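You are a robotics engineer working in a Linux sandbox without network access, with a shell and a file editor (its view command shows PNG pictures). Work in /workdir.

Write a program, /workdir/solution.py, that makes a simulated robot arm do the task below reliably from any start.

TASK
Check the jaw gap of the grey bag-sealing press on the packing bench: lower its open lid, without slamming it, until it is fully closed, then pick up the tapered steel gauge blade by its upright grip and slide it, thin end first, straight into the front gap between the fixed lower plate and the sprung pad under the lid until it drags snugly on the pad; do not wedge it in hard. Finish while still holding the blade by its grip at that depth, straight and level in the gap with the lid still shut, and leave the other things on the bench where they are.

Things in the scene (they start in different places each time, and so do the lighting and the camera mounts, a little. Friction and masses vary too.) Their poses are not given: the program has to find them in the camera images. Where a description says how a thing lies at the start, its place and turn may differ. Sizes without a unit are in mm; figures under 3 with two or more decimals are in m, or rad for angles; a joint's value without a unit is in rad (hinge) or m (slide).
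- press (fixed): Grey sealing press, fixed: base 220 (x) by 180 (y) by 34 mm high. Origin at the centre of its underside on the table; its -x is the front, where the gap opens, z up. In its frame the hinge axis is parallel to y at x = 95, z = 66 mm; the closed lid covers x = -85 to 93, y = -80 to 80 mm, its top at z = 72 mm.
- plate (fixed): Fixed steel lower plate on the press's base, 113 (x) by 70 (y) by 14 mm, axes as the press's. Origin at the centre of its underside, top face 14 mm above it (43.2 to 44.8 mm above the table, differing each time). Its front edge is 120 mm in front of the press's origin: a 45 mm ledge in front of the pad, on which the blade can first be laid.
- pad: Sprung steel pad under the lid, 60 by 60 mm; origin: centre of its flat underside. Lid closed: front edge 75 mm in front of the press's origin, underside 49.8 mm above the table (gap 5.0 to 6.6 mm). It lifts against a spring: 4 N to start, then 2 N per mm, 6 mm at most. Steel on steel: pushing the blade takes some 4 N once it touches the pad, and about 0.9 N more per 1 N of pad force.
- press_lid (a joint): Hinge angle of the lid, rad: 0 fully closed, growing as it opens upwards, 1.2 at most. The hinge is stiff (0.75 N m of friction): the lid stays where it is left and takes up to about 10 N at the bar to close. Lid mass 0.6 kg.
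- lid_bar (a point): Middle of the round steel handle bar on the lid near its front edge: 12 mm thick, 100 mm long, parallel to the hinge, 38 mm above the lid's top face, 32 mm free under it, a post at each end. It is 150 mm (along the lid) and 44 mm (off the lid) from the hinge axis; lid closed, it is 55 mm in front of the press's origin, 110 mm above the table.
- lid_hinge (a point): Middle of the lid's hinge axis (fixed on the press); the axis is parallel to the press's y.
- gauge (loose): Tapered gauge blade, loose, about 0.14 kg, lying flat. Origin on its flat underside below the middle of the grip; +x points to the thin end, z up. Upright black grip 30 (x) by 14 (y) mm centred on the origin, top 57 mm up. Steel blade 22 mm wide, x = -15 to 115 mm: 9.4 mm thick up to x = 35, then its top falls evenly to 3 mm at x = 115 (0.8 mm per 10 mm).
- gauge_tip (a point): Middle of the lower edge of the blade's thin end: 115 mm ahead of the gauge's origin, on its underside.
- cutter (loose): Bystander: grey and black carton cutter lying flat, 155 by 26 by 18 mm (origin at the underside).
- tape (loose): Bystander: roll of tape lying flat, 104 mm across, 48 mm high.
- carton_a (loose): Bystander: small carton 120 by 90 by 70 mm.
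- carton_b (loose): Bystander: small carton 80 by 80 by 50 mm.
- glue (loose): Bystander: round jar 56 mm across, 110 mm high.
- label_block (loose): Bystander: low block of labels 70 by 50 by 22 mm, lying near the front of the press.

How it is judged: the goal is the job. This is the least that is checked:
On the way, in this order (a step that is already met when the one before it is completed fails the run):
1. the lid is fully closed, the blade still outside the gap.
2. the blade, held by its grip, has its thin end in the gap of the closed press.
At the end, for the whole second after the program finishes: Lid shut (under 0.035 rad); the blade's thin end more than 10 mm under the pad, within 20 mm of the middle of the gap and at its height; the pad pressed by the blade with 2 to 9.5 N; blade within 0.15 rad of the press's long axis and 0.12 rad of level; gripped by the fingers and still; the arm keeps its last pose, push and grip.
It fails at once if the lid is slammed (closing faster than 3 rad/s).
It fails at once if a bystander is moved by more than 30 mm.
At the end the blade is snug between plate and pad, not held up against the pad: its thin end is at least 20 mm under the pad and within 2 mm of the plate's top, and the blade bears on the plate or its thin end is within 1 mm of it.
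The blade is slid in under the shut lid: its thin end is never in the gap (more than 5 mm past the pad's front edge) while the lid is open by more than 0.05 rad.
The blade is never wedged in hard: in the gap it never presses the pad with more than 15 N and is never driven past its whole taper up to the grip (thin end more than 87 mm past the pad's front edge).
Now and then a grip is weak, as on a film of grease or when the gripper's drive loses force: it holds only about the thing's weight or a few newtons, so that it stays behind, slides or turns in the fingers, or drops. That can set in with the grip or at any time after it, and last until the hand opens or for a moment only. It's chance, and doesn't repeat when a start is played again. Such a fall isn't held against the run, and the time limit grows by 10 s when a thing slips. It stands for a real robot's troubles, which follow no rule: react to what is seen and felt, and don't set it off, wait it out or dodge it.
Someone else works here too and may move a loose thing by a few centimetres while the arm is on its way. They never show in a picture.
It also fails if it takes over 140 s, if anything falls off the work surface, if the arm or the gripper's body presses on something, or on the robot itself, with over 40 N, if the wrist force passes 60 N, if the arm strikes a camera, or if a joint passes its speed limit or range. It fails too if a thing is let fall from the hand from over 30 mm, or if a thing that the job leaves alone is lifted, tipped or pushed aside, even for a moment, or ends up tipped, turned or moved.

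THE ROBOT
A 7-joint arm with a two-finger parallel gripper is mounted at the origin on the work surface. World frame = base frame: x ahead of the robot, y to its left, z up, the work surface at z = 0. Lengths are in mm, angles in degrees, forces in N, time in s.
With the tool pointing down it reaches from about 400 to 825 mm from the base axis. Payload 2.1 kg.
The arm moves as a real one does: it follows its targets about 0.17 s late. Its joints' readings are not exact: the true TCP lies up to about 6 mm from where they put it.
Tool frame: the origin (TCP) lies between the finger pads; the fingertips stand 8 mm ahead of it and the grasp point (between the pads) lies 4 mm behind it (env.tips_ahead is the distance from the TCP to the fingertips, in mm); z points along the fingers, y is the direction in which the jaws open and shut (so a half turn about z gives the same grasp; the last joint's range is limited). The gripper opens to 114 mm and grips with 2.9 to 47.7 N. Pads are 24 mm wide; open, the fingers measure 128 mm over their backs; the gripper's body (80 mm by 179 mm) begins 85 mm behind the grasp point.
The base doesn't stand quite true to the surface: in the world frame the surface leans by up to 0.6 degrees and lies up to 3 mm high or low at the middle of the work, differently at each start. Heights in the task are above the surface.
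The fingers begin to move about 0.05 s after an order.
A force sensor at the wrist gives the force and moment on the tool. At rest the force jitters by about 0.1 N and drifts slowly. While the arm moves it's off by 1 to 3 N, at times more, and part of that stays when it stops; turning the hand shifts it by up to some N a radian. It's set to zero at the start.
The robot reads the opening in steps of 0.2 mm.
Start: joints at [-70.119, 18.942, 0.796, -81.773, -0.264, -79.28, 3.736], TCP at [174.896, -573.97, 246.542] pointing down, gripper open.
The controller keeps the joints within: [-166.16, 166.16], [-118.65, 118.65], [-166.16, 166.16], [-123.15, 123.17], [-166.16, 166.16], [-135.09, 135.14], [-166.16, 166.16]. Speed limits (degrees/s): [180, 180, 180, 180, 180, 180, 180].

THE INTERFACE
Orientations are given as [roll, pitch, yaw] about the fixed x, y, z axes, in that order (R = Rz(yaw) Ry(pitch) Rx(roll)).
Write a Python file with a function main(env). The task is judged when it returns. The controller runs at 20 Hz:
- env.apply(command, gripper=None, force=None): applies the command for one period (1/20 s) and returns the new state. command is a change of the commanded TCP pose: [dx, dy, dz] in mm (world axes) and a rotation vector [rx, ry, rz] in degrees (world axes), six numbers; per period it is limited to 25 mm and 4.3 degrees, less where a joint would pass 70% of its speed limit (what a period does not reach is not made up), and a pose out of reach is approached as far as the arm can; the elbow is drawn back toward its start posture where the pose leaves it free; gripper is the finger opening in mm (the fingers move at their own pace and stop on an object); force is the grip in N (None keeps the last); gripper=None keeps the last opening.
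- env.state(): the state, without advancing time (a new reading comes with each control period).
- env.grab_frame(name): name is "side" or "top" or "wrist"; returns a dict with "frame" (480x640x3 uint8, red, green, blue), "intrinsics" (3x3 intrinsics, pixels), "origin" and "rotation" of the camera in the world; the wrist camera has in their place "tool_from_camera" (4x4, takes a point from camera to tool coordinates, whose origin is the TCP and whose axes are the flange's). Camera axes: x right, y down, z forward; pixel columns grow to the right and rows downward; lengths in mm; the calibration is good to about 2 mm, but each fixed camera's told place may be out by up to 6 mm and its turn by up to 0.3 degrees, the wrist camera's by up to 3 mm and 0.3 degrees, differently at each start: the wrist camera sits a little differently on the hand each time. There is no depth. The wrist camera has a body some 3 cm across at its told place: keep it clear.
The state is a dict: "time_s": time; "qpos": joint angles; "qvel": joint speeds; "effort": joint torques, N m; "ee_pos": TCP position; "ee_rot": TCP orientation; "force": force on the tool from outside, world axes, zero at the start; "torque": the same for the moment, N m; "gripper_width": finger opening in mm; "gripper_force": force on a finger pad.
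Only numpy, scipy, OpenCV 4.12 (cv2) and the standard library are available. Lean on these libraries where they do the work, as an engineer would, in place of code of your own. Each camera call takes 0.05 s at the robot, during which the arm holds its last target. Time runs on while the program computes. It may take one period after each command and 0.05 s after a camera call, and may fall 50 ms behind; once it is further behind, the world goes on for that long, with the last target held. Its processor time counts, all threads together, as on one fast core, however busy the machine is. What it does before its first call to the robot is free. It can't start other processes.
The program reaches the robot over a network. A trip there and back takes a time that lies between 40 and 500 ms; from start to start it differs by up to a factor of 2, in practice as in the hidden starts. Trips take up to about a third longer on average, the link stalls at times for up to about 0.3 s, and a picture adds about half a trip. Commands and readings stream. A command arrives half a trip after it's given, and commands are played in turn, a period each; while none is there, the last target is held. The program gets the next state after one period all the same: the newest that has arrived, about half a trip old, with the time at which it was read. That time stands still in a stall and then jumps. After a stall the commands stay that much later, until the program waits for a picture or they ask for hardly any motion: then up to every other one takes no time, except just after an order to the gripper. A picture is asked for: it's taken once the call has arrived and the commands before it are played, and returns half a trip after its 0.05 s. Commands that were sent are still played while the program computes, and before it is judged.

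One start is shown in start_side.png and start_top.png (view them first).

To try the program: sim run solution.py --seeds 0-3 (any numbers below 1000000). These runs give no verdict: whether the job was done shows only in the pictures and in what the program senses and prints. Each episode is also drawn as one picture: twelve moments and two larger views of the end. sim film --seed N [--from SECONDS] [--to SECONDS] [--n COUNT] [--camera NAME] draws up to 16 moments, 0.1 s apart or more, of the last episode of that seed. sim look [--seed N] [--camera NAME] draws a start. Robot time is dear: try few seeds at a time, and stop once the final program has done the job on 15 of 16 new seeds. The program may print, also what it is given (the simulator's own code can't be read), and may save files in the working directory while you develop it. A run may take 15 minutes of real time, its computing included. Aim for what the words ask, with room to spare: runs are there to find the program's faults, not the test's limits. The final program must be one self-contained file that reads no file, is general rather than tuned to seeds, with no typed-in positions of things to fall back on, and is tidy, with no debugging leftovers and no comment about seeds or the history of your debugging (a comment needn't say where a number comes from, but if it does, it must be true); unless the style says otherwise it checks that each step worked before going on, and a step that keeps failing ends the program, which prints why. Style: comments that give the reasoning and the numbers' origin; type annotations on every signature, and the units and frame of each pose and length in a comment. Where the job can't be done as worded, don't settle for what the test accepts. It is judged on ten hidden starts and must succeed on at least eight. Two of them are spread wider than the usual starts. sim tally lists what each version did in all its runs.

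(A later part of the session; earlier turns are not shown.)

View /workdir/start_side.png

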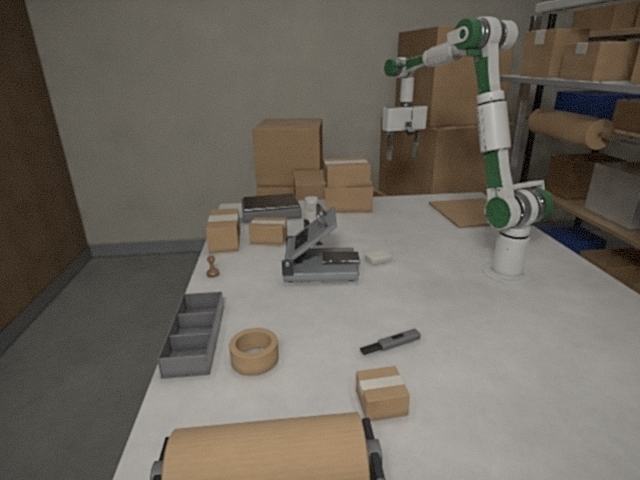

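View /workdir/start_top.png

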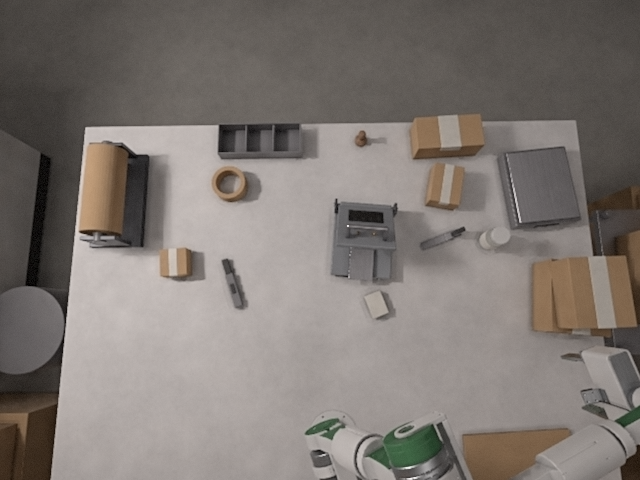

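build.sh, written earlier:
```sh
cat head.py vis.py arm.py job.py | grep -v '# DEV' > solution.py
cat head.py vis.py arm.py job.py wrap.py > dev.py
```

```bash
cd /workdir && cat head.py vis.py && cat t9.py dbg.py
```

```bash
cd /workdir && cat arm.py job.py build.sh; sim tally
```

```text
"""Check the jaw gap of a bag-sealing press with a tapered gauge blade.

1. The top camera finds the press and the gauge roughly; the wrist camera then measures each from
   close by. Both match the outline of a block model to the edges in the picture.
2. The shut fingers push the lid down by its bar until it is felt to stop.
3. The gauge is taken by its grip, its thin end is set down on the ledge by touch, and it is slid in
   until the pad is felt to drag, and a little further.
The wrist camera watches the gauge in the fingers. If it slips, it is gripped anew.

Lengths are in mm, angles in rad, forces in N and times in s, unless a comment says otherwise.
"""
from __future__ import annotations

from dataclasses import dataclass, field
from typing import Any, Callable, Iterable, Sequence

import cv2
import numpy as np
from scipy.optimize import approx_fprime
from scipy.spatial.transform import Rotation

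Array = np.ndarray

# ---------------------------------------------------------------------------------------------
# Shapes. Lengths in mm, angles in rad. A pose is a 4x4 matrix from a thing's frame to the world.
# ---------------------------------------------------------------------------------------------

HINGE = np.array([95.0, 0.0, 66.0])  # mm, press frame
BAR = np.array([-150.0, 0.0, 44.0])  # mm, lid frame (origin on the hinge, press axes when shut)
BAR_RADIUS = 6.0  # mm
PLATE_TOP = 44.0  # mm, press frame; the middle of the stated 43.2 to 44.8
PLATE_FRONT = -120.0  # mm, press x
PAD_FRONT = -75.0  # mm, press x, lid shut
TIP = 115.0  # mm, gauge x of the thin end
HEEL = np.array([-15.0, 0.0, 0.0])  # mm, gauge frame: the lower edge of the thick end


def pose(position: Sequence[float], yaw: float = 0.0, pitch: float = 0.0, roll: float = 0.0) -> Array:
    """Pose from a position (mm) and fixed-axis angles (rad), both in the parent frame."""
    matrix = np.eye(4)
    matrix[:3, :3] = Rotation.from_euler("xyz", [roll, pitch, yaw]).as_matrix()
    matrix[:3, 3] = position
    return matrix


def frame_at(state: Array) -> Array:
    """World pose of a thing from its state [x, y, z (mm), yaw, pitch, roll, lid (rad)]."""
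    return pose(state[:3], *state[3:6])


def carry(frame: Array, points: Any) -> Array:
    """Points (mm) given in `frame`, expressed in that frame's parent."""
    return np.asarray(points, float) @ frame[:3, :3].T + frame[:3, 3]


def heading(frame: Array) -> float:
    """Direction (rad) of a pose's x axis about the parent's z."""
    return float(np.arctan2(frame[1, 0], frame[0, 0]))


def wrap(angle: float) -> float:
    """The same angle (rad) within -pi to pi."""
    return float((angle + np.pi) % (2 * np.pi) - np.pi)


def block(x: Sequence[float], y: Sequence[float], z: Sequence[float], rounding: float = 0.0) -> Array:
    """Eight corners (mm) of a box, drawn in by its edge rounding: the outline adds that back."""
    spans = [(lo + rounding, max(hi - rounding, lo + rounding + 0.01)) for lo, hi in (x, y, z)]
    return np.array([[a, b, c] for a in spans[0] for b in spans[1] for c in spans[2]])


# Corner numbers of a block's faces (anticlockwise from outside), its edges and their two faces.
FACES = np.array([[0, 1, 3, 2], [4, 6, 7, 5], [0, 4, 5, 1], [2, 3, 7, 6], [0, 2, 6, 4], [1, 5, 7, 3]])
EDGES = np.array([(a, a | bit) for a in range(8) for bit in (1, 2, 4) if not a & bit])
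EDGE_FACES = np.array([[f for f in range(6) if set(edge) <= set(FACES[f])] for edge in EDGES])


@dataclass
class Model:
    """A thing as rounded blocks. Its state is [x, y, z (mm), yaw, pitch, roll, lid (rad)], world."""

    corners: Array  # (blocks, 8, 3), mm, in the thing's frame or, where `on_lid`, the lid's
    rounding: Array  # mm per block
    on_lid: Array
    black: Array  # True for the blocks that are black

    def placed(self, state: Array) -> Array:
        """World corners (mm) of all blocks."""
        frame = frame_at(state)
        corners = carry(frame, self.corners)
        if self.on_lid.any():
            corners[self.on_lid] = carry(frame @ pose(HINGE, pitch=state[6]), self.corners[self.on_lid])
        return corners


def model(parts: Sequence[tuple], black: Sequence[int], lid_from: int = 99) -> Model:
    """Model from (x span, y span, z span, rounding) rows in mm; rows from `lid_from` ride on the lid."""
    return Model(np.array([block(*part) for part in parts]), np.array([part[3] for part in parts]),
                 np.arange(len(parts)) >= lid_from, np.isin(np.arange(len(parts)), black))


PRESS = model([
    ((-110, 110), (-90, 90), (4, 30), 3.0),  # base, on low feet
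    ((PLATE_FRONT, -7), (-35, 35), (30, PLATE_TOP), 0.8),  # plate
    ((-180, -2), (-80, 80), (-6, 6), 2.5),  # lid
    ((-80, -30), (-50, 50), (7, 7.5), 0.0),  # black panel on the lid
    ((-156, -144), (-56, 56), (38, 50), BAR_RADIUS),  # bar
], black=[3], lid_from=2)
GAUGE = model([
    ((-15, 35), (-11, 11), (0, 9.4), 0.3),  # heel of the blade
    ((35, TIP), (-11, 11), (0, 9.4), 0.3),  # taper, thinned below
    ((-15, 15), (-7, 7), (9.4, 57), 1.0),  # grip
], black=[2])
GAUGE.corners[1, [5, 7], 2] -= 6.4
CUTTER = model([
    ((0, 110), (-13, 13), (0, 18), 3.0),  # body
    ((-45, 0), (-9, 9), (2, 14), 1.0),  # nose
    ((40, 68), (-6, 6), (18.5, 20), 0.0),  # slider
], black=[1, 2])


# ---------------------------------------------------------------------------------------------
# Seeing: the outline of a model is matched to the edges in a picture.
# ---------------------------------------------------------------------------------------------

@dataclass
class View:
    """A picture with its camera."""

    shade: Array  # log brightness, so that an edge's strength does not depend on the lighting
    brown: Array  # 1 where it shows cardboard, else 0
    intrinsics: Array  # pixels
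    camera: Array  # pose of the camera, world
    hand: Array = field(default_factory=lambda: np.zeros((0, 8, 3)))  # blocks that hide things, world mm

    def project(self, points: Array) -> tuple[Array, Array]:
        """Pixels of world points (mm), and the pixels per mm at each."""
        local = (points - self.camera[:3, 3]) @ self.camera[:3, :3]
        scale = self.intrinsics[0, 0] / np.maximum(local[..., 2], 1.0)
        return local[..., :2] * scale[..., None] + self.intrinsics[:2, 2], scale

    def on_level(self, pixels: Array, height: float) -> Array:
        """World points (mm) at which the pixels' rays meet the level z = height (mm)."""
        flat = (pixels - self.intrinsics[:2, 2]) / self.intrinsics[0, 0]
        rays = np.concatenate([flat, np.ones_like(flat[..., :1])], -1) @ self.camera[:3, :3].T
        return self.camera[:3, 3] + rays * ((height - self.camera[2, 3]) / rays[..., 2:])

    def shrunk(self, factor: float) -> View:
        """The same view with `factor` times as many pixels per mm."""
        intrinsics = self.intrinsics.copy()
        intrinsics[:2] *= factor
        intrinsics[:2, 2] += (factor - 1) / 2
        shade, brown = (cv2.resize(layer, None, fx=factor, fy=factor, interpolation=cv2.INTER_AREA)
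                        for layer in (self.shade, self.brown))
        return View(shade, brown, intrinsics, self.camera, self.hand)


def layers(frame: Array) -> tuple[Array, Array]:
    """Log brightness and cardboard mask of an RGB picture. The offsets keep noise in black parts small."""
    colour = cv2.GaussianBlur(frame.astype(np.float32), (0, 0), 0.6)
    warmth = np.log((colour[..., 0] + 20) / (colour[..., 2] + 20))
    return np.log(colour.mean(2) + 20), (warmth > np.median(warmth[::4, ::4]) + 0.2).astype(np.float32)


def sample(layer: Array, pixels: Array) -> Array:
    """A picture layer's values at a 2-D array of pixels."""
    return cv2.remap(layer, pixels.astype(np.float32), None, cv2.INTER_LINEAR, borderMode=cv2.BORDER_REPLICATE)


def face_planes(corners: Array) -> tuple[Array, Array]:
    """Outward unit normals and offsets (mm) of the faces of blocks, in the corners' frame."""
    quads = corners[:, FACES]
    normals = np.cross(quads[:, :, 2] - quads[:, :, 0], quads[:, :, 3] - quads[:, :, 1])
    normals /= np.linalg.norm(normals, axis=-1, keepdims=True)
    return normals, (normals * quads[:, :, 0]).sum(-1)


@dataclass
class Outline:
    """Points along the visible outline of a model's blocks."""

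    part: Array  # block of each point
    ends: Array  # the two corners it lies between
    along: Array  # its share of the way between them
    normals: Array  # outward unit normal in the picture
    unseen: int  # further points that are behind the hand or outside the picture

    def score(self, total: Any) -> Any:
        """Mean of the points' scores from their sum. Unseen points count little, so hiding does not pay."""
        return (total + 0.2 * self.unseen) / (len(self.part) + self.unseen)

    def pixels(self, view: View, thing: Model, corners: Array) -> Array:
        """Where the points are in the picture, for the world corners (mm) of some state."""
        start, end = corners[self.part, self.ends[:, 0]], corners[self.part, self.ends[:, 1]]
        pixels, scale = view.project(start + (end - start) * self.along[:, None])
        return pixels + self.normals * (thing.rounding[self.part] * scale)[:, None]


def outline(view: View, thing: Model, state: Array, spacing: float) -> Outline:
    """The thing's outline in a view, a point every `spacing` pixels, without what is hidden."""
    corners, eye = thing.placed(state), view.camera[:3, 3]
    normals, offsets = face_planes(np.concatenate([corners, view.hand]))
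    eye_side = normals @ eye - offsets
    facing = (eye_side[:len(corners)] > 0)[:, EDGE_FACES]
    part, edge = np.nonzero(facing[..., 0] != facing[..., 1])
    flat = view.project(corners)[0]
    start, run = flat[part, EDGES[edge, 0]], flat[part, EDGES[edge, 1]] - flat[part, EDGES[edge, 0]]
    length = np.linalg.norm(run, axis=1)
    across = run[:, ::-1] * [1, -1] / np.maximum(length, 1e-9)[:, None]
    across *= np.sign(((start - flat[part].mean(1)) * across).sum(1))[:, None]
    count = np.minimum(length / spacing + 0.5, 200).astype(int)
    index = np.repeat(np.arange(len(count)), count)
    along = (np.arange(len(index)) - (np.cumsum(count) - count)[index] + 0.5) / count[index]
    part, ends, across = part[index], EDGES[edge[index]], across[index]
    points = corners[part, ends[:, 0]] * (1 - along[:, None]) + corners[part, ends[:, 1]] * along[:, None]

    # A point is hidden if the ray from the eye to it passes through another block.
    eye_side = eye_side - np.r_[thing.rounding + 0.4, np.zeros(len(view.hand))][:, None]
    slope = np.einsum("pk,bfk->pbf", points - eye, normals)
    cut = -eye_side / np.where(np.abs(slope) < 1e-9, 1e-9, slope)
    enter, leave = np.where(slope < 0, cut, 0).max(2), np.where(slope >= 0, cut, 1).min(2)
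    crossed = enter < np.minimum(leave, 1)
    crossed[np.arange(len(part)), part] = False
    pixels = view.project(points)[0]
    exposed = ~crossed[:, :len(corners)].any(1)
    keep = ~crossed.any(1) & ((pixels > 3) & (pixels < np.array(view.shade.shape[::-1]) - 4)).all(1)
    return Outline(part[keep], ends[keep], along[keep], across[keep], int((exposed & ~keep).sum()))


EDGE_STEP = 0.04  # change of log brightness per pixel that counts as half an edge


def edge_maps(view: View) -> Array:
    """For 16 directions, how surely (0 to 1) the picture gets brighter that way near each pixel."""
    gx, gy = (cv2.Sobel(view.shade, cv2.CV_32F, *axis, scale=1 / 8) for axis in ((1, 0), (0, 1)))
    size, angle = cv2.cartToPolar(gx, gy)
    strength = size ** 2 / (size ** 2 + EDGE_STEP ** 2)
    return np.array([cv2.GaussianBlur(strength * np.maximum(np.cos(angle - np.float32(k * np.pi / 8)), 0) ** 4,
                                      (0, 0), 0.7) for k in range(16)])


def search(view: View, maps: Array, thing: Model, states: Sequence[Array], reach: int) -> tuple[float, Array]:
    """Best score and state, trying each state shifted by up to `reach` pixels either way."""
    pad, size = reach + 8, 2 * reach + 1
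    # A black block is darker than what is round it; the others may be darker or brighter.
    both = np.pad(np.concatenate([maps, np.maximum(maps[:8], maps[8:])]), ((0, 0), (pad, pad), (pad, pad)))
    windows = np.lib.stride_tricks.sliding_window_view(both, (size, size), axis=(1, 2))
    winner = (0.0, states[0])
    for state in states:
        line = outline(view, thing, state, 2.5)
        if len(line.part) < 15:
            continue
        u, v = (np.rint(line.pixels(view, thing, thing.placed(state))).astype(int) + pad - reach).T
        way = np.rint(np.arctan2(line.normals[:, 1], line.normals[:, 0]) * 8 / np.pi).astype(int)
        score = line.score(windows[np.where(thing.black[line.part], way % 16, 16 + way % 8), v, u].sum(0))
        row, column = np.unravel_index(score.argmax(), score.shape)
        if score[row, column] > winner[0]:
            anchor = state[:3] + [0, 0, thing.corners[0, 1, 2]]
            moved = view.on_level(view.project(anchor)[0] + [column - reach, row - reach], anchor[2])
            winner = (float(score[row, column]), state + np.r_[moved - anchor, np.zeros(4)])
    return winner


def nearest_edges(view: View, thing: Model, line: Outline, pixels: Array, reach: float) -> tuple[Array, Array]:
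    """Distance (pixels) along each normal to the likeliest edge within `reach`, and its weight."""
    steps = np.arange(-reach - 1, reach + 1.01, 0.5)
    tangent = line.normals[:, ::-1] * [1, -1]
    rays = pixels[:, None] + steps[:, None] * line.normals[:, None]
    profile = sum(sample(view.shade, rays + side * tangent[:, None]) for side in (-1, 0, 1)) / 3
    slope, steps = profile[:, 2:] - profile[:, :-2], steps[1:-1]
    slope = np.where(thing.black[line.part, None], np.maximum(slope, 0), np.abs(slope))
    left, middle, right, steps = slope[:, :-2], slope[:, 1:-1], slope[:, 2:], steps[1:-1]
    merit = ((middle >= left) & (middle > right)) * middle * np.exp(-(steps / reach) ** 2)
    pick = (np.arange(len(pixels)), merit.argmax(1))
    left, middle, right = left[pick], middle[pick], right[pick]
    shift = 0.25 * (right - left) / np.maximum(2 * middle - left - right, 1e-6)
    weight = (merit[pick] > 0) * middle ** 2 / (middle ** 2 + (EDGE_STEP / 2) ** 2)
    return steps[pick[1]] + np.clip(shift, -0.25, 0.25), weight


def fit(view: View, thing: Model, guess: Array, spread: Array, reaches: Sequence[float]) -> tuple[float, Array]:
    """Draw the outline onto the edges. Returns the share of it that lies on one, and the state (world).

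    `spread` is how far each element of the state may plausibly be from `guess` (mm, rad); 0 fixes it.
    Each round looks for the edges within one of the `reaches` (pixels).
    """
    free = spread > 0
    scaled = np.zeros(free.sum())

    def state_of(values: Array) -> Array:
        state = guess.copy()
        state[free] += values * spread[free]
        return state

    def misses(values: Array) -> Array:
        return ((line.pixels(view, thing, thing.placed(state_of(values))) - goal) * line.normals).sum(1)
< truncated lines 297-333 >
...f value <= 0:
            break
        found.append(np.array(pixel, float))
        cv2.circle(merit, pixel, apart, 0, -1)
    return found


def find_press(top: View) -> Array | None:
    """State of the press from the top camera: a large grey patch whose edges fit the model."""
    bench, maps = bench_mask(top, 50.0), edge_maps(top)
    # Shadows are as dark as the press, but have no sharp edges inside them.
    edges = (maps.max(0) > 0.3) & bench & (cv2.dilate(top.brown, np.ones((7, 7))) == 0)
    for pixel in peaks(cv2.blur(edges.astype(np.float32), (65, 65)), 15, 5):  # about the press's width
        x, y, _ = top.on_level(pixel, 60.0)
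        # The arm can only work at the gap if that faces the robot, give or take.
        states = [flat_state((x, y, 0), np.arctan2(y, x) + turn, lid)
                  for turn in np.arange(-1.0, 1.01, 0.1) for lid in np.arange(0.0, 1.21, 0.15)]
        _, state = search(top, maps, PRESS, states, 14)
        _, state = search(top, maps, PRESS, nearby(state, (-0.05, 0, 0.05), np.arange(-0.2, 0.21, 0.05)), 4)
        score, state = fit(top, PRESS, state, np.array([10, 10, 0, 0.1, 0, 0, 0.2]), (3, 2, 2))
        if score > 0.5:
            return state
    return None


def nearby(state: Array, turns: Sequence[float], lids: Sequence[float] = (0.0,)) -> list[Array]:
    """Variants of a state, with these changes (rad) of yaw and lid angle."""
    return [state + [0, 0, 0, turn, 0, 0, lid] for turn in turns for lid in lids]


def cover(view: View, blocks: Sequence[Array], margin: int) -> Array:
    """Mask of the pixels within `margin` pixels of these blocks (world corners, mm)."""
    mask = np.zeros(view.shade.shape, np.uint8)
    for corners in blocks:
        cv2.fillConvexPoly(mask, cv2.convexHull(view.project(corners)[0].astype(np.int32)), 1)
    return cv2.dilate(mask, np.ones((2 * margin + 1, 2 * margin + 1), np.uint8)) > 0


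def bare_share(view: View, points: Array, taken: Array) -> float:
    """Share of world points (mm) that look like bare bench, if perhaps in shadow, and are not `taken`."""
    pixels = view.project(points)[0][None]
    bench = np.percentile(view.shade[::4, ::4], 70)
    bright = np.clip((sample(view.shade, pixels) - bench + 0.7) / 0.4, 0, 1)
    return float((bright * (sample(view.brown + taken, pixels) < 0.5)).mean())


def match_at(view: View, maps: Array, thing: Model, pixel: Array) -> tuple[float, Array]:
    """Best score and state of a thing on the bench whose black block shows at about this pixel."""
    black = thing.corners[thing.black][0].mean(0)
    spot = view.on_level(pixel, black[2])
    states = [flat_state(spot - carry(pose((0, 0, 0), yaw), black), yaw)
              for yaw in np.arange(0, 2 * np.pi, np.pi / 24)]
    _, state = search(view, maps, thing, states, 5)
    return search(view, maps, thing, nearby(state, np.arange(-0.09, 0.1, 0.03)), 2)


def find_gauges(view: View, press: Array) -> list[Array]:
    """States of what may be the gauge, likeliest first, in a view of about 3 mm a pixel."""
    posts = carry(pose(press[:3], press[3]), block((75, 115), (-100, 100), (0, 85)))  # the hinge's, black too
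    taken = cover(view, [*PRESS.placed(press), posts, *view.hand], 3)
    soft = cv2.GaussianBlur(view.shade, (0, 0), 1.0)
    darkness = cv2.morphologyEx(soft, cv2.MORPH_BLACKHAT, np.ones((21, 21), np.uint8))
    darkness *= bench_mask(view, 30.0) & ~taken & (cv2.blur(view.brown, (9, 9)) < 0.4)

    # Small black spots with bench round them: the gauge's grip, the cutter's nose and slider, shadows.
    turns = np.linspace(0, 2 * np.pi, 48, endpoint=False)
    ring = 45 * np.column_stack([np.cos(turns), np.sin(turns), 0 * turns])
    spots = [(darkness[int(pixel[1]), int(pixel[0])] * bare_share(view, view.on_level(pixel, 0) + ring, taken) ** 2,
              pixel) for pixel in peaks(darkness - 0.3, 9, 40)]
    spots = [pixel for _, pixel in sorted(spots, key=lambda spot: -spot[0])[:8]]
    if not spots:
        return []

    maps = edge_maps(view)
    beside = np.array([(x, y, 0) for x in range(30, 130, 8) for y in (-22, 22)] + [(130, y, 0) for y in (-8, 0, 8)])
    gauges = [match_at(view, maps, GAUGE, pixel) for pixel in spots]
    cutters = [match_at(view, maps, CUTTER, pixel) for pixel in spots]
    # The cutter looks much like the gauge, but its own outline fits it better. There is only one.
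    _, cutter = best((2 * own - other, state) for (own, state), (other, _) in zip(cutters, gauges))
    cutter_middle = carry(pose(cutter[:3], cutter[3]), (30, 0, 0))
    ranked = []
    for score, state in gauges:
        frame = pose(state[:3], state[3])
        on_cutter = np.linalg.norm(carry(frame, (50, 0, 0)) - cutter_middle) < 55
        ranked.append((score + 0.3 * bare_share(view, carry(frame, beside), taken) - 0.2 * on_cutter, state))
    found: list[Array] = []
    for _, state in sorted(ranked, key=lambda entry: -entry[0]):
        if np.hypot(*state[:2]) < 790 and all(np.linalg.norm(state[:2] - other[:2]) > 80 for other in found):
            found.append(state)
    return found


def best(results: Iterable[tuple[float, Array]]) -> tuple[float, Array]:
    """The (score, state) with the highest score."""
    return max(results, key=lambda result: result[0])


def measure_press(view: View, guess: Array) -> tuple[float, Array]:
    """Score and state of the press in a wrist view, from a guess good to some 30 mm at any lid angle."""
    small = view.shrunk(0.35)
    maps = edge_maps(small)
    # The press may lean by the bench's 0.6 degrees, and the camera by half as much.
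    spread, reaches = np.array([10, 10, 5, 0.1, 0.008, 0.008, 0.2]), (6, 4, 3, 2, 2)
    # The lid's many parallel edges can be mistaken for each other, so each band of angles gets a full fit.
    starts = [search(small, maps, PRESS, nearby(guess, np.arange(-0.1, 0.11, 0.05), lids - guess[6]), 14)[1]
              for lids in np.arange(0.0, 1.19, 0.05).reshape(-1, 3)]
    _, state = best(fit(view, PRESS, start, spread, reaches)
                    for start in (*starts, guess, np.r_[guess[:6], 0.0]))
    state[4:6] = 0.0
    return best(fit(view, PRESS, start, spread, reaches) for start in nearby(state, (0,), (-0.03, 0, 0.03)))


# The gauge's edges that run across it (mm, gauge frame): where the taper starts, the foot of the grip,
# both ends of its top, and the thin end. They are too short to count for much in the outline, but they
# alone fix where the gauge is along its length, and the bench's shadows do not blur them.
CROSS_EDGES = np.array([[(x, y, z) for y in np.linspace(-half, half, 7)]
                        for x, z, half in ((35, 9.4, 7), (15, 9.4, 3), (15, 57, 3), (-15, 57, 3), (TIP, 3, 7))])


def cross_scores(view: View, points: Array, ahead: Array) -> Array:
    """How well (0 to 1) sets of cross edges, as world points (mm) of shape (n, m, edges, 7, 3), fit the view.

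    `ahead` is the blade's direction, world.
    """
    first = points[0, 0, 0, 0]
    way = view.project(first + ahead)[0] - view.project(first)[0]
    slope = sum(share * cv2.Sobel(view.shade, cv2.CV_32F, *axis, scale=1 / 8)
                for share, axis in zip(way / np.linalg.norm(way), ((1, 0), (0, 1))))
    pixels = view.project(points)[0].reshape(len(points), -1, 2)
    steps = np.abs(sample(slope, pixels).reshape(points.shape[:-1]).mean(-1))
    return (steps / (steps + EDGE_STEP / 2)).mean(-1)


def align_lengthwise(view: View, variants: Sequence[Array]) -> tuple[float, Array]:
    """Score and state (world) of the gauge: the variant, slid along itself, whose cross edges fit best."""
    ahead = np.array([np.cos(variants[0][3]), np.sin(variants[0][3]), 0.0])
    shifts = np.arange(-40.0, 40.1, 0.25)[:, None] * ahead
    edges = np.array([carry(frame_at(variant), CROSS_EDGES) for variant in variants])
    scores = cross_scores(view, edges + shifts[:, None, None, None], ahead)
    scores *= [1 - 0.1 * (carry(frame_at(variant), HEEL)[2] / 10) ** 2 for variant in variants]  # bench at z = 0
    row, column = np.unravel_index(scores.argmax(), scores.shape)
    return float(scores[row, column]), variants[column] + np.r_[shifts[row], np.zeros(4)]


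def heights_of(view: View, state: Array) -> list[Array]:
    """Variants of a flat gauge's state (world) along the line of sight, the bench up to 10 mm high or low."""
    sight = view.camera[:3, 3] - carry(frame_at(state), (35, 0, 9.4))
    return [state + np.r_[(height - state[2]) * sight / sight[2], np.zeros(4)] for height in np.arange(-10, 10.1, 0.5)]


def propped(state: Array, press: Array) -> Array:
    """The gauge's state with its heel kept on the bench and its blade resting on the ledge. All world."""
    heel = np.r_[carry(frame_at(state), HEEL)[:2], press[2]]
    run = (PLATE_FRONT - carry(np.linalg.inv(frame_at(press)), heel)[0]) / np.cos(state[3] - press[3])
    pitch = -np.arctan2(PLATE_TOP, np.clip(run, 80.0, 125.0))  # the 130 mm blade reaches no further
    return np.r_[heel - carry(pose((0, 0, 0), state[3], pitch), HEEL), state[3], pitch, 0, 0]


def has_slider(view: View, state: Array) -> bool:
    """Whether a supposed gauge (state, world) has a dark patch midway along its blade, as the cutter has."""
    line = carry(frame_at(state), [[(x, y, 14) for x in range(30, 111)] for y in (-2, 0, 2)])
    shade = sample(view.shade, view.project(line)[0]).mean(0)
    # The patch is 28 mm long and ends sharply both ways, which a shadow hardly does.
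    step = shade[3:] - shade[:-3]
    patch = max(min(-step[start], step[start + 24:start + 33].max()) for start in range(len(step) - 33))
    return bool(patch > 0.13)


def measure_gauge(view: View, guess: Array, press: Array) -> Array | None:
    """State of the gauge in a wrist view, if it is within some 70 mm of the guess. All states are world.

    It lies flat on the bench, or, if it was dropped at the press, leans on the ledge.
    """
    small = view.shrunk(0.6 / view.project(guess[:3])[1])  # 0.6 pixels a mm
    maps, turns = edge_maps(small), np.arange(-0.7, 0.71, 0.04)
    spread, reaches = np.array([10, 10, 3, 0.1, 0, 0, 0]), (6, 4, 3, 2, 2)
    flat = flat_state((*guess[:2], press[2]), guess[3])
    _, near = search(small, maps, GAUGE, nearby(flat, turns), 42)
    # A blade in shadow may have been read the wrong way round from afar: also try all turns about the grip.
    _, turned = match_at(small, maps, GAUGE, small.project(carry(frame_at(near), GAUGE.corners[2].mean(0)))[0])
    _, state = best(fit(view, GAUGE, start, spread, reaches) for start in (near, turned, flat))
    across, state = align_lengthwise(view, heights_of(view, state))
    if np.linalg.norm(carry(frame_at(flat), (TIP, 0, 0)) - carry(frame_at(press), (PLATE_FRONT, 0, 0))) < 90:
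        _, leaning = search(small, maps, GAUGE, nearby(propped(flat, press), turns), 42)
        for _ in range(2):  # the slope follows from the place, and the place is seen through the slope
            _, leaning = fit(view, GAUGE, propped(leaning, press), spread * [1, 1, 0, 1, 0, 0, 0], reaches)
            merit, leaning = align_lengthwise(view, [propped(leaning, press)])
        across, state = best([(across, state), (merit, propped(leaning, press))])
    score, state = fit(view, GAUGE, state, np.array([1, 1, 0, 0.02, 0, 0, 0]), (3, 2, 2))

    # The cutter passes for a gauge fairly well, either way round, but then its own outline fits better.
    middle = carry(frame_at(state), (50, 0, 0)) * [1, 1, 0]
    cutters = [search(small, maps, CUTTER, nearby(flat_state(middle - carry(pose((0, 0, 0), yaw), (30, 0, 0)), yaw),
                                                  np.arange(-0.12, 0.13, 0.04)), 36)[1]
               for yaw in (state[3], state[3] + np.pi)]
    rival, _ = best(fit(view, CUTTER, start, spread, reaches) for start in cutters)
    print("   gauge", round(score, 2), round(across, 2), round(rival, 2), has_slider(view, state), state[:5])  # DEV
    # The gauge scores about 0.7 on both counts, things other than the cutter 0.5 at most.
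    return state if score > max(0.42, rival) and across > 0.55 and not has_slider(view, state) else None


def seat(view: View, gauge: Array) -> tuple[float, float]:
    """Slide (mm, along its x) and turn (rad, nose down) of the gauge in the fingers.

    Both count from `gauge`, the world pose it should have. The thin end is not in view.
    """
    slides, turns = np.arange(-35.0, 6.1, 0.25), np.arange(-0.2, 0.8, 0.01)
    pivot = np.array([0.0, 0.0, 43.0])  # mm, gauge frame: the middle of what the pads hold
    turned = np.einsum("tij,epj->tepi", Rotation.from_euler("y", turns).as_matrix(), CROSS_EDGES[:4] - pivot) + pivot
    scores = cross_scores(view, carry(gauge, turned + slides[:, None, None, None, None] * [1, 0, 0]), gauge[:3, 0])
    # A stray edge must not pass for a slip: what is far from the expected pose has to fit clearly better.
    scores *= 1 + 0.2 * np.exp(-(slides[:, None] / 3) ** 2 - (turns / 0.06) ** 2)
    row, column = np.unravel_index(scores.argmax(), scores.shape)
    print("   seat", slides[row], round(turns[column], 2), round(scores.max(), 2))  # DEV
    return float(slides[row]), float(turns[column])
from plot import *
import vis,time
from multiprocessing import Pool
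cv2.setNumThreads(1)
def one(k):
    l,p,n=load(k); rng=np.random.default_rng(k); out=[]
    s0=find_press(mk(p[0])); s=s0
    for i in (1,2):
        R=[];t=time.time()
        for j in range(4):
            q=dict(p[i]); q['frame']=np.clip(q['frame']+rng.normal(0,1.5*(j>0),q['frame'].shape),0,255).astype(np.uint8)
            g=s+(j>0)*rng.normal(0,1,7)*([5,5,0,.02,0,0,.1] if i==1 else [1,1,2,.003,0,0,0])
            R.append(measure_press(mk(q),g))
        s=best(R)[1]; out.append(' '.join(f'{a:.2f}/{b[2]:+.1f}/{b[6]:+.3f}' for a,b in R))
    return f'{k:2d} top {s0[6]:.2f} '+' | '.join(out)+f' {(time.time()-t)/4:.1f}s'
print('\n'.join(Pool(4).map(one,map(int,sys.argv[1:]))))
from vis import *
import pickle
np.set_printoptions(precision=3,suppress=True,linewidth=200)
def T(p,r):
    m=np.eye(4);m[:3,:3]=Rotation.from_euler('xyz',r,degrees=True).as_matrix();m[:3,3]=p;return m
def handb(t,w):
    return carry(t,[block((-16,16),(w/2-2,w/2+12),(-95,11)),block((-16,16),(-w/2-12,-w/2+2),(-95,11))])
def mk(f):
    if 'tool_from_camera' in f:
        t=T(f['st']['ee_pos'],f['st']['ee_rot'])
        v=View(*layers(f["frame"][:425]),np.array(f["intrinsics"]),t@np.array(f['tool_from_camera']),handb(t,f['st']['gripper_width']))
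    else: v=View(*layers(f['frame']),np.array(f['intrinsics']),T(f['origin'],f['rotation']))
    v.img=f['frame']; return v
def draw(v,items,z=2,sp=4):
    im=cv2.resize(np.ascontiguousarray(v.img[...,::-1]),None,fx=z,fy=z,interpolation=cv2.INTER_CUBIC)
    for k,(m,s) in enumerate(items):
        l=outline(v,m,s,sp)
        for p in l.pixels(v,m,m.placed(s)): cv2.circle(im,tuple(np.rint((p+.5)*z-.5).astype(int).tolist()),1,[(0,0,255),(0,255,0),(255,0,0)][k%3],-1)
    return im
```

```text


# ---------------------------------------------------------------------------------------------
# Moving. A hand pose is [x, y, z (mm), yaw, dip (rad)] of the TCP in the world, as the joints read
# it. The tool points down, its x axis along yaw; dip lowers the end of that axis. Yaw is kept
# unwrapped, so that it also says which way the last joint is wound.
# ---------------------------------------------------------------------------------------------

PERIOD = 0.05  # s
TURN_RATE = 1.3  # rad/s; the controller passes 4.3 degrees a period, 1.5 rad/s


class Failure(Exception):
    """A step did not work."""


def tool_frame(hand: Array) -> Array:
    """Pose of the tool for a hand pose."""
    return pose(hand[:3], hand[3], hand[4], np.pi)


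def frame_of(position: Sequence[float], degrees: Sequence[float]) -> Array:
    """Pose from a position (mm) and [roll, pitch, yaw] (degrees) as the robot reports them."""
    return pose(position, *np.radians(degrees)[::-1])


class Arm:
    """The robot, with the pose that was last commanded: the interface only takes changes of it."""

    def __init__(self, env: Any) -> None:
        self.env = env
        self.state = env.state()
        self.last_full = self.state  # the last reading with the fingers a grip's thickness apart
        self.commanded = self.tool
        self.hand = np.array([*self.commanded[:3, 3], heading(self.commanded), 0.0])

    @property
    def tool(self) -> Array:
        """Newest reading of the tool's pose, world."""
        return frame_of(self.state["ee_pos"], self.state["ee_rot"])

    @property
    def force(self) -> Array:
        """Newest reading of the force on the tool (N), world axes."""
        return np.asarray(self.state["force"], float)

    @property
    def moment(self) -> Array:
        """Newest reading of the moment (N mm) about the wrist's sensor, world axes."""
        return 1000.0 * np.asarray(self.state["torque"], float)

    @property
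    def empty(self) -> bool:
        """Whether the fingers are closer together than the gauge's 14 mm grip would let them be."""
        return self.state["gripper_width"] < 11.0

    @property
    def time(self) -> float:
        """Time (s) of the newest reading."""
        return self.state["time_s"]

    def step(self, hand: Array, opening: float | None = None, grip: float | None = None) -> None:
        """Command a hand pose near the last one for a period, and perhaps an opening (mm) and grip (N)."""
        frame = tool_frame(hand)
        turn = Rotation.from_matrix(frame[:3, :3] @ self.commanded[:3, :3].T).as_rotvec(degrees=True)
        self.state = self.env.apply(np.r_[frame[:3, 3] - self.commanded[:3, 3], turn], gripper=opening, force=grip)
        self.commanded, self.hand = frame, hand.copy()
        if not self.empty:
            self.last_full = self.state

    def rest_force(self, periods: int = 6) -> Array:
        """Hold still and return the mean force (N), world axes."""
        forces = []
        for _ in range(periods):
            self.step(self.hand)
            forces.append(self.force)
        return np.mean(forces, axis=0)

    def facing(self, position: Sequence[float], yaw: float, dip: float = 0.0) -> Array:
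        """Hand pose at a world position (mm), with the yaw (rad) that winds the last joint least."""
        azimuth = np.arctan2(position[1], position[0])
        near = self.hand[3] + wrap(yaw - self.hand[3])
        # Just past half a turn it stays on its side, so that a small correction is not a whole turn.
        return np.array([*position, near if abs(near - azimuth) < np.pi + 0.12 else azimuth + wrap(yaw - azimuth), dip])

    def follow(self, path: Callable[[float], Array], duration: float, limit: float = 25.0) -> None:
        """Run along hand poses path(0) to path(1), taking `duration` (s) at full speed plus gentle ramps.

        It backs off and fails if the force grows by more than `limit` (N).
        """
        ramp = min(0.4, max(duration, 0.15))
        count = int(np.ceil((duration + ramp) / PERIOD))
        times = (np.arange(count) + 0.5) / count * (duration + ramp)
        speeds = np.sin(np.pi / 2 * np.clip(np.minimum(times, duration + ramp - times) / ramp, 0, 1)) ** 2
        free, trail = self.force, [self.hand]
        for share in np.cumsum(speeds) / speeds.sum():
            self.step(path(share))
            trail.append(self.hand)
            if np.linalg.norm(self.force - free) > limit and np.linalg.norm(self.force) > np.linalg.norm(free):
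                for hand in trail[:-25:-1]:  # the reading is up to a second older than the command
                    self.step(hand)
                raise Failure("the hand ran into something")

    def move(self, goal: Array, speed: float = 330.0, limit: float = 25.0) -> None:
        """Go to a hand pose at up to `speed` (mm/s), round the base so as never to cut inside the reach."""
        start, end = (np.r_[np.hypot(hand[0], hand[1]), np.arctan2(hand[1], hand[0]), hand[2:]]
                      for hand in (self.hand, goal))

        def path(share: float) -> Array:
            radius, azimuth, *rest = start + share * (end - start)
            return np.array([radius * np.cos(azimuth), radius * np.sin(azimuth), *rest])

        change = end - start
        if end[0] < 400.0 and change[2] < 0:  # there the elbow has to swing aside, which takes time
            speed = min(speed, 50.0)
        length = np.linalg.norm([change[0], change[1] * max(start[0], end[0]), change[2]])
        self.follow(path, max(length / speed, np.abs(change[3:]).max() / TURN_RATE), limit)

    def rise_to(self, height: float, speed: float = 330.0) -> None:
        """Go straight up or down until the TCP is at `height` (mm, world)."""
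        self.move(np.r_[self.hand[:2], height, self.hand[3:]], speed)

    def settle(self) -> None:
        """Wait in free space until the readings show the commanded pose.

        The controller drops motion that it can't make in time. If the arm comes to rest elsewhere,
        that is taken for its real target, and the difference is commanded again.
        """
        for _ in range(4):
            began = since = self.time
            anchor = self.tool
            while self.time - since < 0.3 or self.time - began < 1.3:  # trip, stall and lag
                self.step(self.hand)
                if apart(self.tool, self.commanded) < 0.7:
                    return
                if apart(self.tool, anchor) > 0.2 and self.time - began < 4.0:
                    anchor, since = self.tool, self.time
            goal, self.commanded = self.hand, self.tool
            self.hand = np.r_[self.commanded[:3, 3], goal[3] + wrap(heading(self.commanded) - goal[3]), goal[4]]
            self.move(goal, 100.0)
        raise Failure("the arm does not reach the pose it needs")

    def set_fingers(self, opening: float, grip: float) -> float:
        """Order an opening (mm) and grip (N), wait for the fingers to stop, and return their opening."""
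        self.step(self.hand, opening, grip)
        began = since = self.time
        width = first = self.state["gripper_width"]
        while self.time - since < 0.25 or (abs(width - first) < 1.0 and self.time - began < 1.3):
            self.step(self.hand)
            if abs(self.state["gripper_width"] - width) > 0.3:
                width, since = self.state["gripper_width"], self.time
        return width

    def look(self, name: str = "wrist") -> View:
        """A picture from a camera. For the wrist camera the arm must be at rest."""
        shot = self.env.grab_frame(name)
        self.step(self.hand)
        intrinsics = np.asarray(shot["intrinsics"], float)
        if name != "wrist":
            hand = carry(self.tool, [block((-45, 85), (-95, 95), (-250, 12))])
            return View(*layers(shot["frame"]), intrinsics, frame_of(shot["origin"], shot["rotation"]), hand)
        half = self.state["gripper_width"] / 2
        fingers = [block((-15, 15), span, (-95, 11)) for span in ((half - 1, half + 11), (-half - 11, 1 - half))]
        # The lowest rows show the gripper's body.
        return View(*layers(shot["frame"][:425]), intrinsics, self.tool @ np.asarray(shot["tool_from_camera"]),
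                    carry(self.tool, fingers))


def apart(one: Array, other: Array) -> float:
    """How far (mm) two poses differ, at their origins or a blade's length from them."""
    points = np.vstack([np.zeros(3), TIP * np.eye(3)])
    return float(np.linalg.norm(carry(one, points) - carry(other, points), axis=1).max())


# ---------------------------------------------------------------------------------------------
# The job.
# ---------------------------------------------------------------------------------------------

GRIP_FORCE = 45.0  # N, near the most the gripper has: the blade is a long lever on the pads
GRIP_OPENING = 34.0  # mm; 10 mm each side of the grip, and narrow enough to fit beside other things
HOLD = np.array([2.0, 0.0, 38.0])  # mm, gauge frame, of the TCP; the gripper's body then clears the jar
LOOK_HEIGHT = 230.0  # mm above the bench, of the TCP, for a first look: well above anything in reach
HOVER_HEIGHT = 85.0  # mm above the bench, of the TCP, for the last look: the fingertips 20 mm over the grip
CARRY_HEIGHT = 168.0  # mm above the bench, of the TCP: the blade clears the jar (110) and the bar (116)
FINGER_HALF = 12.0  # mm, tool x: half the pads' width
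SENSOR = np.array([0.0, 0.0, -202.0])  # mm, tool frame, of the wrist's sensor; fitted to touches on the ledge
LID_RATE = 0.35  # rad/s, about a tenth of a slam
DIP = 0.04  # rad nose down at first: more than the lean of bench and hand, so the thin end lands first
SLIDE_SPEED = 5.0  # mm/s; slow enough for a quiet force sensor and for readings a second old
BEARING = 1.0  # N with which the blade is kept on the plate
DRAG = 1.0  # N that show the pad; its 4 N preload was felt to drag by 2 N and more
SNUG = 11.0  # mm past the first drag: the taper lifts the pad by 0.9 mm, which makes 6 N (2 to 9.5 wanted)

# Depths (mm) of the thin end past the pad's front edge. A level blade meets the pad at 25 to 45.
LEDGE_DEPTH = -22.0  # set down here, 12 mm clear of the lid's front
LEVEL_DEPTH = 6.0  # levelled here, with 51 mm of it over the plate
FREE_DEPTH = 15.0  # no gap drags before this, even if the blade still dips
SHALLOWEST = 32.0  # the narrowest gap presses with only some 5 N here
DEEPEST = 60.0  # the widest gap is long snug here


class Slip(Failure):
    """The gauge has moved in the fingers, or has left them."""


class GapCheck:
    """The steps of the job and what they have learned about the scene."""

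    def __init__(self, env: Any) -> None:
        self.arm = Arm(env)
        self.tips = float(env.tips_ahead)  # mm from the TCP along the tool's z
        self.aside = self.arm.hand.copy()  # hand pose from which the arm hides nothing from the top camera
        self.press = np.zeros(7)  # state, world
        self.leads: list[Array] = []  # states of what may be the gauge, world
        self.taken_at = self.arm.hand.copy()  # hand pose in which the gauge was taken off the bench
        self.held = np.eye(4)  # pose of the gauge in the tool's frame
        self.width = 0.0  # opening (mm) that the fingers read when it was gripped
        self.seated = (0.0, 0.0)  # slide (mm) and turn (rad) that the camera read when it was gripped

    def say(self, text: str) -> None:
        """Print a line of the log."""
        print(f"{self.arm.time:5.1f} s  {text}")

    @property
    def press_frame(self) -> Array:
        """World pose of the press, taken as level: its lean is below what the camera can tell."""
        return pose(self.press[:3], self.press[3])

    @property
    def slope(self) -> float:
        """How far (rad) the blade points up in the fingers: 0, unless it leant on the press when gripped."""
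        return float(np.arctan2(-self.held[2, 0], self.held[0, 0]))

    @property
    def first_dip(self) -> float:
        """Dip (rad) of the hand at which the thin end lands first; a slope is known to about a tenth."""
        return 1.1 * self.slope + DIP

    def at_press(self, point: Any, dip: float = 0.0) -> Array:
        """Hand pose with the TCP at a point (mm, press frame), facing along the press."""
        return self.arm.facing(carry(self.press_frame, point), self.press[3], dip)

    def at_gauge(self, gauge: Array, height: float) -> Array:
        """Hand pose over the grip of a gauge (state, world), the TCP `height` (mm) above the bench."""
        return self.arm.facing(carry(frame_at(gauge), HOLD) + [0, 0, height - HOLD[2]], gauge[3])

    def tip_to(self, depth: float, height: float) -> Array:
        """Hand pose that puts the thin end `depth` past the pad's front and `height` over the plate (mm)."""
        hand = self.at_press((0, 0, 0), self.first_dip)
        goal = carry(self.press_frame, (PAD_FRONT + depth, 0, PLATE_TOP + height))
        hand[:3] += goal - carry(tool_frame(hand) @ self.held, (TIP, 0, 0))
        return hand

    def dipped(self, hand: Array, dip: float) -> Array:
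        """The hand pose turned to another dip (rad) about the blade's thin end."""
        turned = np.r_[hand[:4], dip]
        turned[:3] += carry(tool_frame(hand) @ self.held, (TIP, 0, 0)) - carry(tool_frame(turned) @ self.held, (TIP, 0, 0))
        return turned

    def depth(self, tool: Array) -> float:
        """How far (mm) the thin end is past the pad's front edge, for a world pose of the tool."""
        return float(carry(np.linalg.inv(self.press_frame) @ tool @ self.held, (TIP, 0, 0))[0] - PAD_FRONT)

    def survey(self) -> None:
        """Find the press and the likely gauges from above, then measure the press from the wrist."""
        for _ in range(3):
            top = self.arm.look("top")
            press = find_press(top)
            if press is not None:
                self.press, self.leads = press, find_gauges(top, press)
                self.look_at_press(330.0)  # the fully open lid stands 240 mm high
                return
        raise Failure("the top camera does not show the press")

    def look_at_press(self, height: float) -> None:
        """Measure the press and its lid from the wrist, the TCP `height` (mm) above the bench."""
        for back in (40.0, 70.0, 10.0):
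            self.arm.move(self.at_press((-back, 20, height)))  # the camera is 20 mm to the TCP's side
            self.arm.settle()
            score, press = measure_press(self.arm.look(), self.press)
            print("   press", round(score, 2), press)  # DEV
            if score > 0.45:
                self.press = press
                self.say(f"press at {press[:3].round().tolist()} mm, lid at {press[6]:.3f} rad")
                return
        raise Failure("the wrist camera can't make out the press")

    def shut_lid(self) -> None:
        """Push the lid shut, and see that it is."""
        for _ in range(3):
            self.arm.step(self.arm.hand, 0.0, GRIP_FORCE)
< truncated lines 292-371 >
... arm.hand[2], hover[3:]])
            arm.move(hover, 200.0)
            arm.settle()
            gauge = measure_gauge(arm.look(), gauge, self.press)
            if gauge is not None and np.linalg.norm(self.at_gauge(gauge, HOVER_HEIGHT)[:2] - hover[:2]) < 6:
                return gauge
        return None

    def grip(self, gauge: Array) -> None:
        """Close the fingers on the grip of a gauge with this world pose, and note how it sits in them."""
        arm = self.arm
        self.width = arm.set_fingers(0.0, GRIP_FORCE)
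        view = arm.look()
        if arm.empty or self.width > 17.0:
            raise Slip(f"the fingers closed to {self.width:.1f} mm")
        self.held = np.linalg.inv(arm.tool) @ gauge
        self.seated = seat(view, gauge)
        if abs(self.seated[0]) > 5.0 or abs(self.seated[1]) > 0.1:
            raise Slip("the grip is not where it should be in the fingers")

    def slipped(self) -> tuple[bool, float]:
        """Whether the grip has slipped or gone weak, by look and feel, and how far (mm) the gauge slid back."""
        view = self.arm.look()
        slide, turn = np.subtract(seat(view, self.arm.tool @ self.held), self.seated)
        state = self.arm.state
        weak = abs(state["gripper_width"] - self.width) > 0.7 or state["gripper_force"] < GRIP_FORCE / 3
        # Changes of lighting alone shift the readings by up to about 1 mm and 0.03 rad.
        return bool(weak or abs(slide) > 2.0 or abs(turn) > 0.055), float(-slide)

    def check_grip(self) -> None:
        """Wait for the arm, then make sure that the gauge has not moved in the fingers."""
        self.arm.settle()
        if self.slipped()[0]:
            raise Slip("the gauge slipped in the fingers")

    def pick_up(self) -> None:
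        """Take the gauge off the bench, trying the grip at a height from which a fall does no harm."""
        arm = self.arm
        gauge = self.approach_gauge()
        self.taken_at = self.at_gauge(gauge, HOLD[2])
        arm.move(np.r_[self.taken_at[:2], arm.hand[2], self.taken_at[3:]])
        arm.move(self.taken_at, 70.0, limit=10.0)
        arm.settle()
        self.grip(frame_at(gauge))
        arm.rise_to(self.taken_at[2] + 15.0, 60.0)
        self.check_grip()
        tip = carry(np.linalg.inv(self.press_frame) @ arm.tool @ self.held, (TIP, 0, 0))
        if abs(tip[0] - PLATE_FRONT) < 15.0 and abs(tip[1]) < 50.0:  # it may have fallen under the ledge
            arm.move(arm.hand - np.r_[20.0 * self.press_frame[:3, 0], 0, 0], 60.0)
        self.say("holding the gauge")

    def put_back(self) -> None:
        """Lay a badly held gauge down where it came from, which is known to be clear, and let go."""
        arm, home = self.arm, self.taken_at
        if np.linalg.norm(arm.hand[:2] - home[:2]) > 5.0:
            self.withdraw()
            # It may hang nose down, its thin end 110 mm below the TCP. Lay it down like a ladder: the
            # hand comes down an arc about the place of the thin end.
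            ahead = np.array([np.cos(home[3]), np.sin(home[3]), 0, 0, 0])
            radius = np.hypot(TIP, HOLD[2])

            def arc(share: float) -> Array:
                angle = 1.15 - 0.6 * share  # rad above the bench; ends with the TCP 25 mm above `home`
                return home + ahead * (TIP - radius * np.cos(angle)) + [0, 0, radius * np.sin(angle) - HOLD[2], 0, 0]

            arm.rise_to(max(arm.hand[2], home[2] + 190.0), 200.0)
            if not arm.empty:
                arm.move(np.r_[arc(0.0)[:2], arm.hand[2], home[3:]], 250.0)
                arm.move(arc(0.0), 120.0)
                arm.follow(arc, 1.5)
        if arm.hand[2] < home[2] + 30.0:
            # With a light grip the pads give way, if the gauge has slid down and meets the bench early.
            arm.step(arm.hand, grip=6.0)
            arm.move(home + [0, 0, 2, 0, 0], 15.0)
            arm.rest_force(16)
        if arm.empty:  # it fell: look first where the fingers lost it
            lost = frame_of(arm.last_full["ee_pos"], arm.last_full["ee_rot"])
            self.leads.insert(0, flat_state((*lost[:2, 3], self.press[2]), heading(lost)))
        arm.set_fingers(GRIP_OPENING, GRIP_FORCE)

    def carry_over(self) -> None:
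        """Carry the gauge until its thin end hovers over the ledge."""
        arm = self.arm
        hover = self.tip_to(LEDGE_DEPTH, 9.0)  # the camera's heights are good to some 5 mm
        arm.rise_to(self.press[2] + CARRY_HEIGHT, 200.0)
        arm.move(np.r_[hover[:2], arm.hand[2], hover[3:]], 250.0)
        self.check_grip()
        arm.move(hover, 120.0)

    def touch_down(self) -> Array:
        """Lower the thin end onto the ledge. Returns the force (N, world) that was felt in the air."""
        arm = self.arm
        arm.settle()
        lowest = arm.hand[2] - 18.0
        forces = [arm.rest_force(4)] * 12
        while arm.hand[2] > lowest:
            # The arm is stiff (4 N/mm at the thin end) and the readings are late, hence 1.8 mm/s.
            arm.step(arm.hand - [0, 0, 1.8 * PERIOD, 0, 0])
            forces.append(arm.force)
            free = np.median(forces[-40:-8], axis=0)
            if np.mean(forces[-2:], axis=0)[2] - free[2] > 1.3:
                print("   touch", round(arm.tool[2, 3] - lowest - 9, 2))  # DEV
                arm.rise_to(arm.tool[2, 3] + 0.1, 20.0)  # take back the commands that ran ahead
                if self.slipped()[0]:
                    raise Slip("the gauge slipped on the ledge")
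                if arm.rest_force(3)[2] - free[2] > 0.6:  # else it was a twitch of the sensor
                    return free
        raise Slip("the blade was not felt to touch the ledge")

    def advance(self, free: Array, may_rise: bool = True) -> float:
        """Slide on for one period. `free` is the force (N, world) without contact; returns the drag (N)."""
        arm, inward = self.arm, self.press_frame[:3, 0]
        # The plate leans a little: follow it, slowly enough (0.1 mm/s per N) to stay stable.
        rise = 0.1 * np.clip(arm.force[2] - free[2] - BEARING, -2.0, 2.0 if may_rise else 0.0)
        arm.step(arm.hand + np.r_[inward * SLIDE_SPEED + [0, 0, rise], 0, 0] * PERIOD)
        drag = float((free - arm.force) @ inward)
        # The plate alone drags by about 1 N. More than 4 N this early, or a hard push, is a blockage.
        if drag > (4.0 if self.depth(arm.tool) < FREE_DEPTH else 13.0):
            raise Slip("the blade is blocked")
        return drag

    def enter(self, free: Array) -> None:
        """Slide the thin end just under the pad. `free` is the force (N, world) without contact."""
        while self.depth(self.arm.tool) < LEVEL_DEPTH - 3.0 and self.depth(self.arm.commanded) < LEVEL_DEPTH + 3.0:
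            self.advance(free)
            if self.arm.empty:
                raise Slip("the gauge left the fingers")

    def tip_moment(self) -> float:
        """Moment (N mm) on the hand about the blade's thin end, around the press's y.

        It is blind to what the thin end bears. The plate pushing up further back makes it rise, the pad
        pressing down makes it fall, each by its force times its distance from the thin end.
        """
        arm = self.arm
        lever = carry(arm.tool @ self.held, (TIP, 0, 0)) - carry(arm.tool, SENSOR)
        return float((arm.moment - np.cross(lever, arm.force)) @ self.press_frame[:3, 1])

    def level(self) -> None:
        """Lower the grip about the thin end until the blade is felt to lie on the plate's front edge too."""
        arm = self.arm
        start, last, moments, dips = arm.hand, 0.9 * self.slope - 0.02, [], []
        # From the first dip to as far nose up as the leans can ask for, then wait for the late readings.
        for dip in np.r_[np.arange(start[4], last, -0.012 * PERIOD), np.full(16, last)]:
            arm.step(self.dipped(start, dip))
            moments.append(self.tip_moment())
            dips.append(np.radians(arm.state["ee_rot"][1]))
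            if len(moments) > 16 and np.mean(moments[-5:]) - np.median(moments[:16]) > 130.0:  # 2.5 N on the edge
                # Leave a hair of dip, so that the thin end stays down.
                print("   level", round(dips[-3], 4))  # DEV
                arm.move(self.dipped(start, dips[-3] + 0.009), 5.0)
                return
        self.say("the plate's edge was not felt; keeping half the dip")
        arm.move(self.dipped(start, self.slope + DIP / 2), 5.0)

    def slide_snug(self, free: Array) -> tuple[float, float]:
        """Slide on until snug. `free` is the force (N, world) without contact.

        Returns the pad's drag (N), and the force (N) with which it presses the thin end onto the plate.
        """
        arm = self.arm
        stop, drag, rubbing, unloaded = DEEPEST, 0.0, 0.0, self.tip_moment()
        drags, depths, moments = [], [], []
        while self.depth(arm.commanded) < stop and not arm.empty:
            # The pad's drag nods the hand down for a moment, which is no reason to lift the blade.
            drags.append(self.advance(free, may_rise=drag < DRAG / 2))
            depths.append(self.depth(arm.tool))
            moments.append(self.tip_moment())
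            if depths[-1] < FREE_DEPTH:  # this is only the plate's friction and the sensor's error
                rubbing, unloaded = float(np.median(drags[-24:])), float(np.median(moments[-24:]))
                continue
            drag = float(np.mean(drags[-5:])) - rubbing
            if drag > 9.0:  # 9.5 N on the pad at the stated friction
                break
            if drag > DRAG and stop == DEEPEST:
                stop = np.clip(np.mean(depths[-5:]) + SNUG, SHALLOWEST, DEEPEST - 0.1)
                print("   onset", round(depths[-3], 1))  # DEV
            elif drag < DRAG / 2:  # only a twitch of the sensor
                stop = DEEPEST
        for _ in range(30):  # the last commands are still being played
            arm.step(arm.hand)
            drags.append(float((free - arm.force) @ self.press_frame[:3, 0]))
            moments.append(self.tip_moment())
        print("   end", arm.force - free, rubbing)  # DEV
        return (float(np.mean(drags[-24:])) - rubbing,
                (unloaded - float(np.mean(moments[-16:]))) / max(self.depth(arm.tool), FREE_DEPTH))

    def regrip_in_gap(self, back: float) -> None:
        """Grip anew a gauge that the press holds, `back` (mm) behind its place in the fingers."""
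        arm, inward = self.arm, self.press_frame[:3, 0]
        # Let go, the blade settles flat on the plate, its thin end where it was.
        gauge = pose(carry(arm.tool @ self.held, (TIP, 0, 0)) - (back + TIP) * inward, self.press[3])
        arm.set_fingers(GRIP_OPENING, GRIP_FORCE)
        arm.move(arm.facing(carry(gauge, HOLD), self.press[3]), 40.0)
        arm.settle()
        self.grip(gauge)

    def withdraw(self) -> None:
        """Draw the blade straight back until its thin end is on the ledge."""
        out = max(self.depth(self.arm.commanded) - LEDGE_DEPTH, 0.0)
        self.arm.move(self.arm.hand - np.r_[out * self.press_frame[:3, 0], 0, 0], 30.0)

    def insert(self) -> None:
        """From over the ledge, slide the gauge into the gap, and make sure that it is snug and well held."""
        arm = self.arm
        for _ in range(3):
            free = self.touch_down()
            self.say("the blade is on the ledge")
            self.enter(free)
            self.level()
            if self.slipped()[0]:
                raise Slip("the gauge slipped on its way into the gap")
            drag, pressure = self.slide_snug(free)
            slipped, back = self.slipped()
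            depth = self.depth(arm.tool) - (back if slipped else 0.0)
            reading = f"{depth:.0f} mm under the pad, which drags by {drag:.1f} N and presses with about {pressure:.1f} N"
            # A blade that rocks on the plate's edge drags too, but is not pressed onto its thin end.
            if not slipped and drag > DRAG and pressure > 2.0 and depth > 25.0:
                self.say(f"snug: {reading}")
                return
            self.say(f"{'slipped' if slipped else 'not snug'}: {reading}")
            if depth < FREE_DEPTH:
                raise Slip("the press would not hold the blade for a new grip")
            self.regrip_in_gap(back if slipped else 0.0)
            self.withdraw()
            arm.move(self.dipped(arm.hand, self.first_dip) + [0, 0, 4, 0, 0], 30.0)
        raise Failure("the blade does not get snug in the gap")

    def run(self) -> None:
        """Do the whole job."""
        self.survey()
        self.shut_lid()
        for _ in range(4):
            try:
                self.pick_up()
                self.carry_over()
                self.insert()
                return
            except Slip as slip:
                self.say(f"{slip}; starting again with the gauge")
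                self.put_back()
        raise Failure("the gauge could not be brought into the gap in four tries")


def main(env: Any) -> None:
    """Shut the press and gauge its gap; if that can't be done, stop and say why."""
    job = GapCheck(env)
    try:
        job.run()
    except Failure as failure:
        job.say(f"giving up: {failure}")
cat head.py vis.py arm.py job.py | grep -v '# DEV' > solution.py
cat head.py vis.py arm.py job.py wrap.py > dev.py
versions 1-4: 9 runs
version 5, dev.py: 2 runs, on seeds 34,39; peak wrist force 20 N, highest fall 0 mm, largest shift of a thing to be left alone 0 mm
version 6, dev.py: 4 runs, on seeds 12,49,58,61; peak wrist force 20 N, highest fall 0 mm, largest shift of a thing to be left alone 0 mm
version 7, dev.py: 3 runs, on seeds 49,58,61; peak wrist force 19 N, highest fall 0 mm, largest shift of a thing to be left alone 0 mm
version 8, f1.py: 1 runs, on seeds 1; peak wrist force 17 N, highest fall 0 mm, largest shift of a thing to be left alone 0 mm
version 9, f2.py: 1 runs, on seeds 3; peak wrist force 18 N, highest fall 0 mm, largest shift of a thing to be left alone 0 mm
version 10, f3.py: 1 runs, on seeds 4; peak wrist force 15 N, highest fall 104 mm, largest shift of a thing to be left alone 0 mm
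version 11, f2.py: 1 runs, on seeds 3; peak wrist force 17 N, highest fall 0 mm, largest shift of a thing to be left alone 0 mm
version 12, f3.py: 1 runs, on seeds 5; peak wrist force 16 N, highest fall 87 mm, largest shift of a thing to be left alone 0 mm
version 13, f2.py: 1 runs, on seeds 6; peak wrist force 54 N, highest fall 11 mm, largest shift of a thing to be left alone 0 mm
version 14, f3.py: 1 runs, on seeds 5; peak wrist force 16 N, highest fall 87 mm, largest shift of a thing to be left alone 0 mm
version 15, f2.py: 1 runs, on seeds 6; peak wrist force 16 N, highest fall 14 mm, largest shift of a thing to be left alone 0 mm
version 16, f3.py: 1 runs, on seeds 5; peak wrist force 16 N, highest fall 29 mm, largest shift of a thing to be left alone 0 mm
The program as it stands hasn't run.
```

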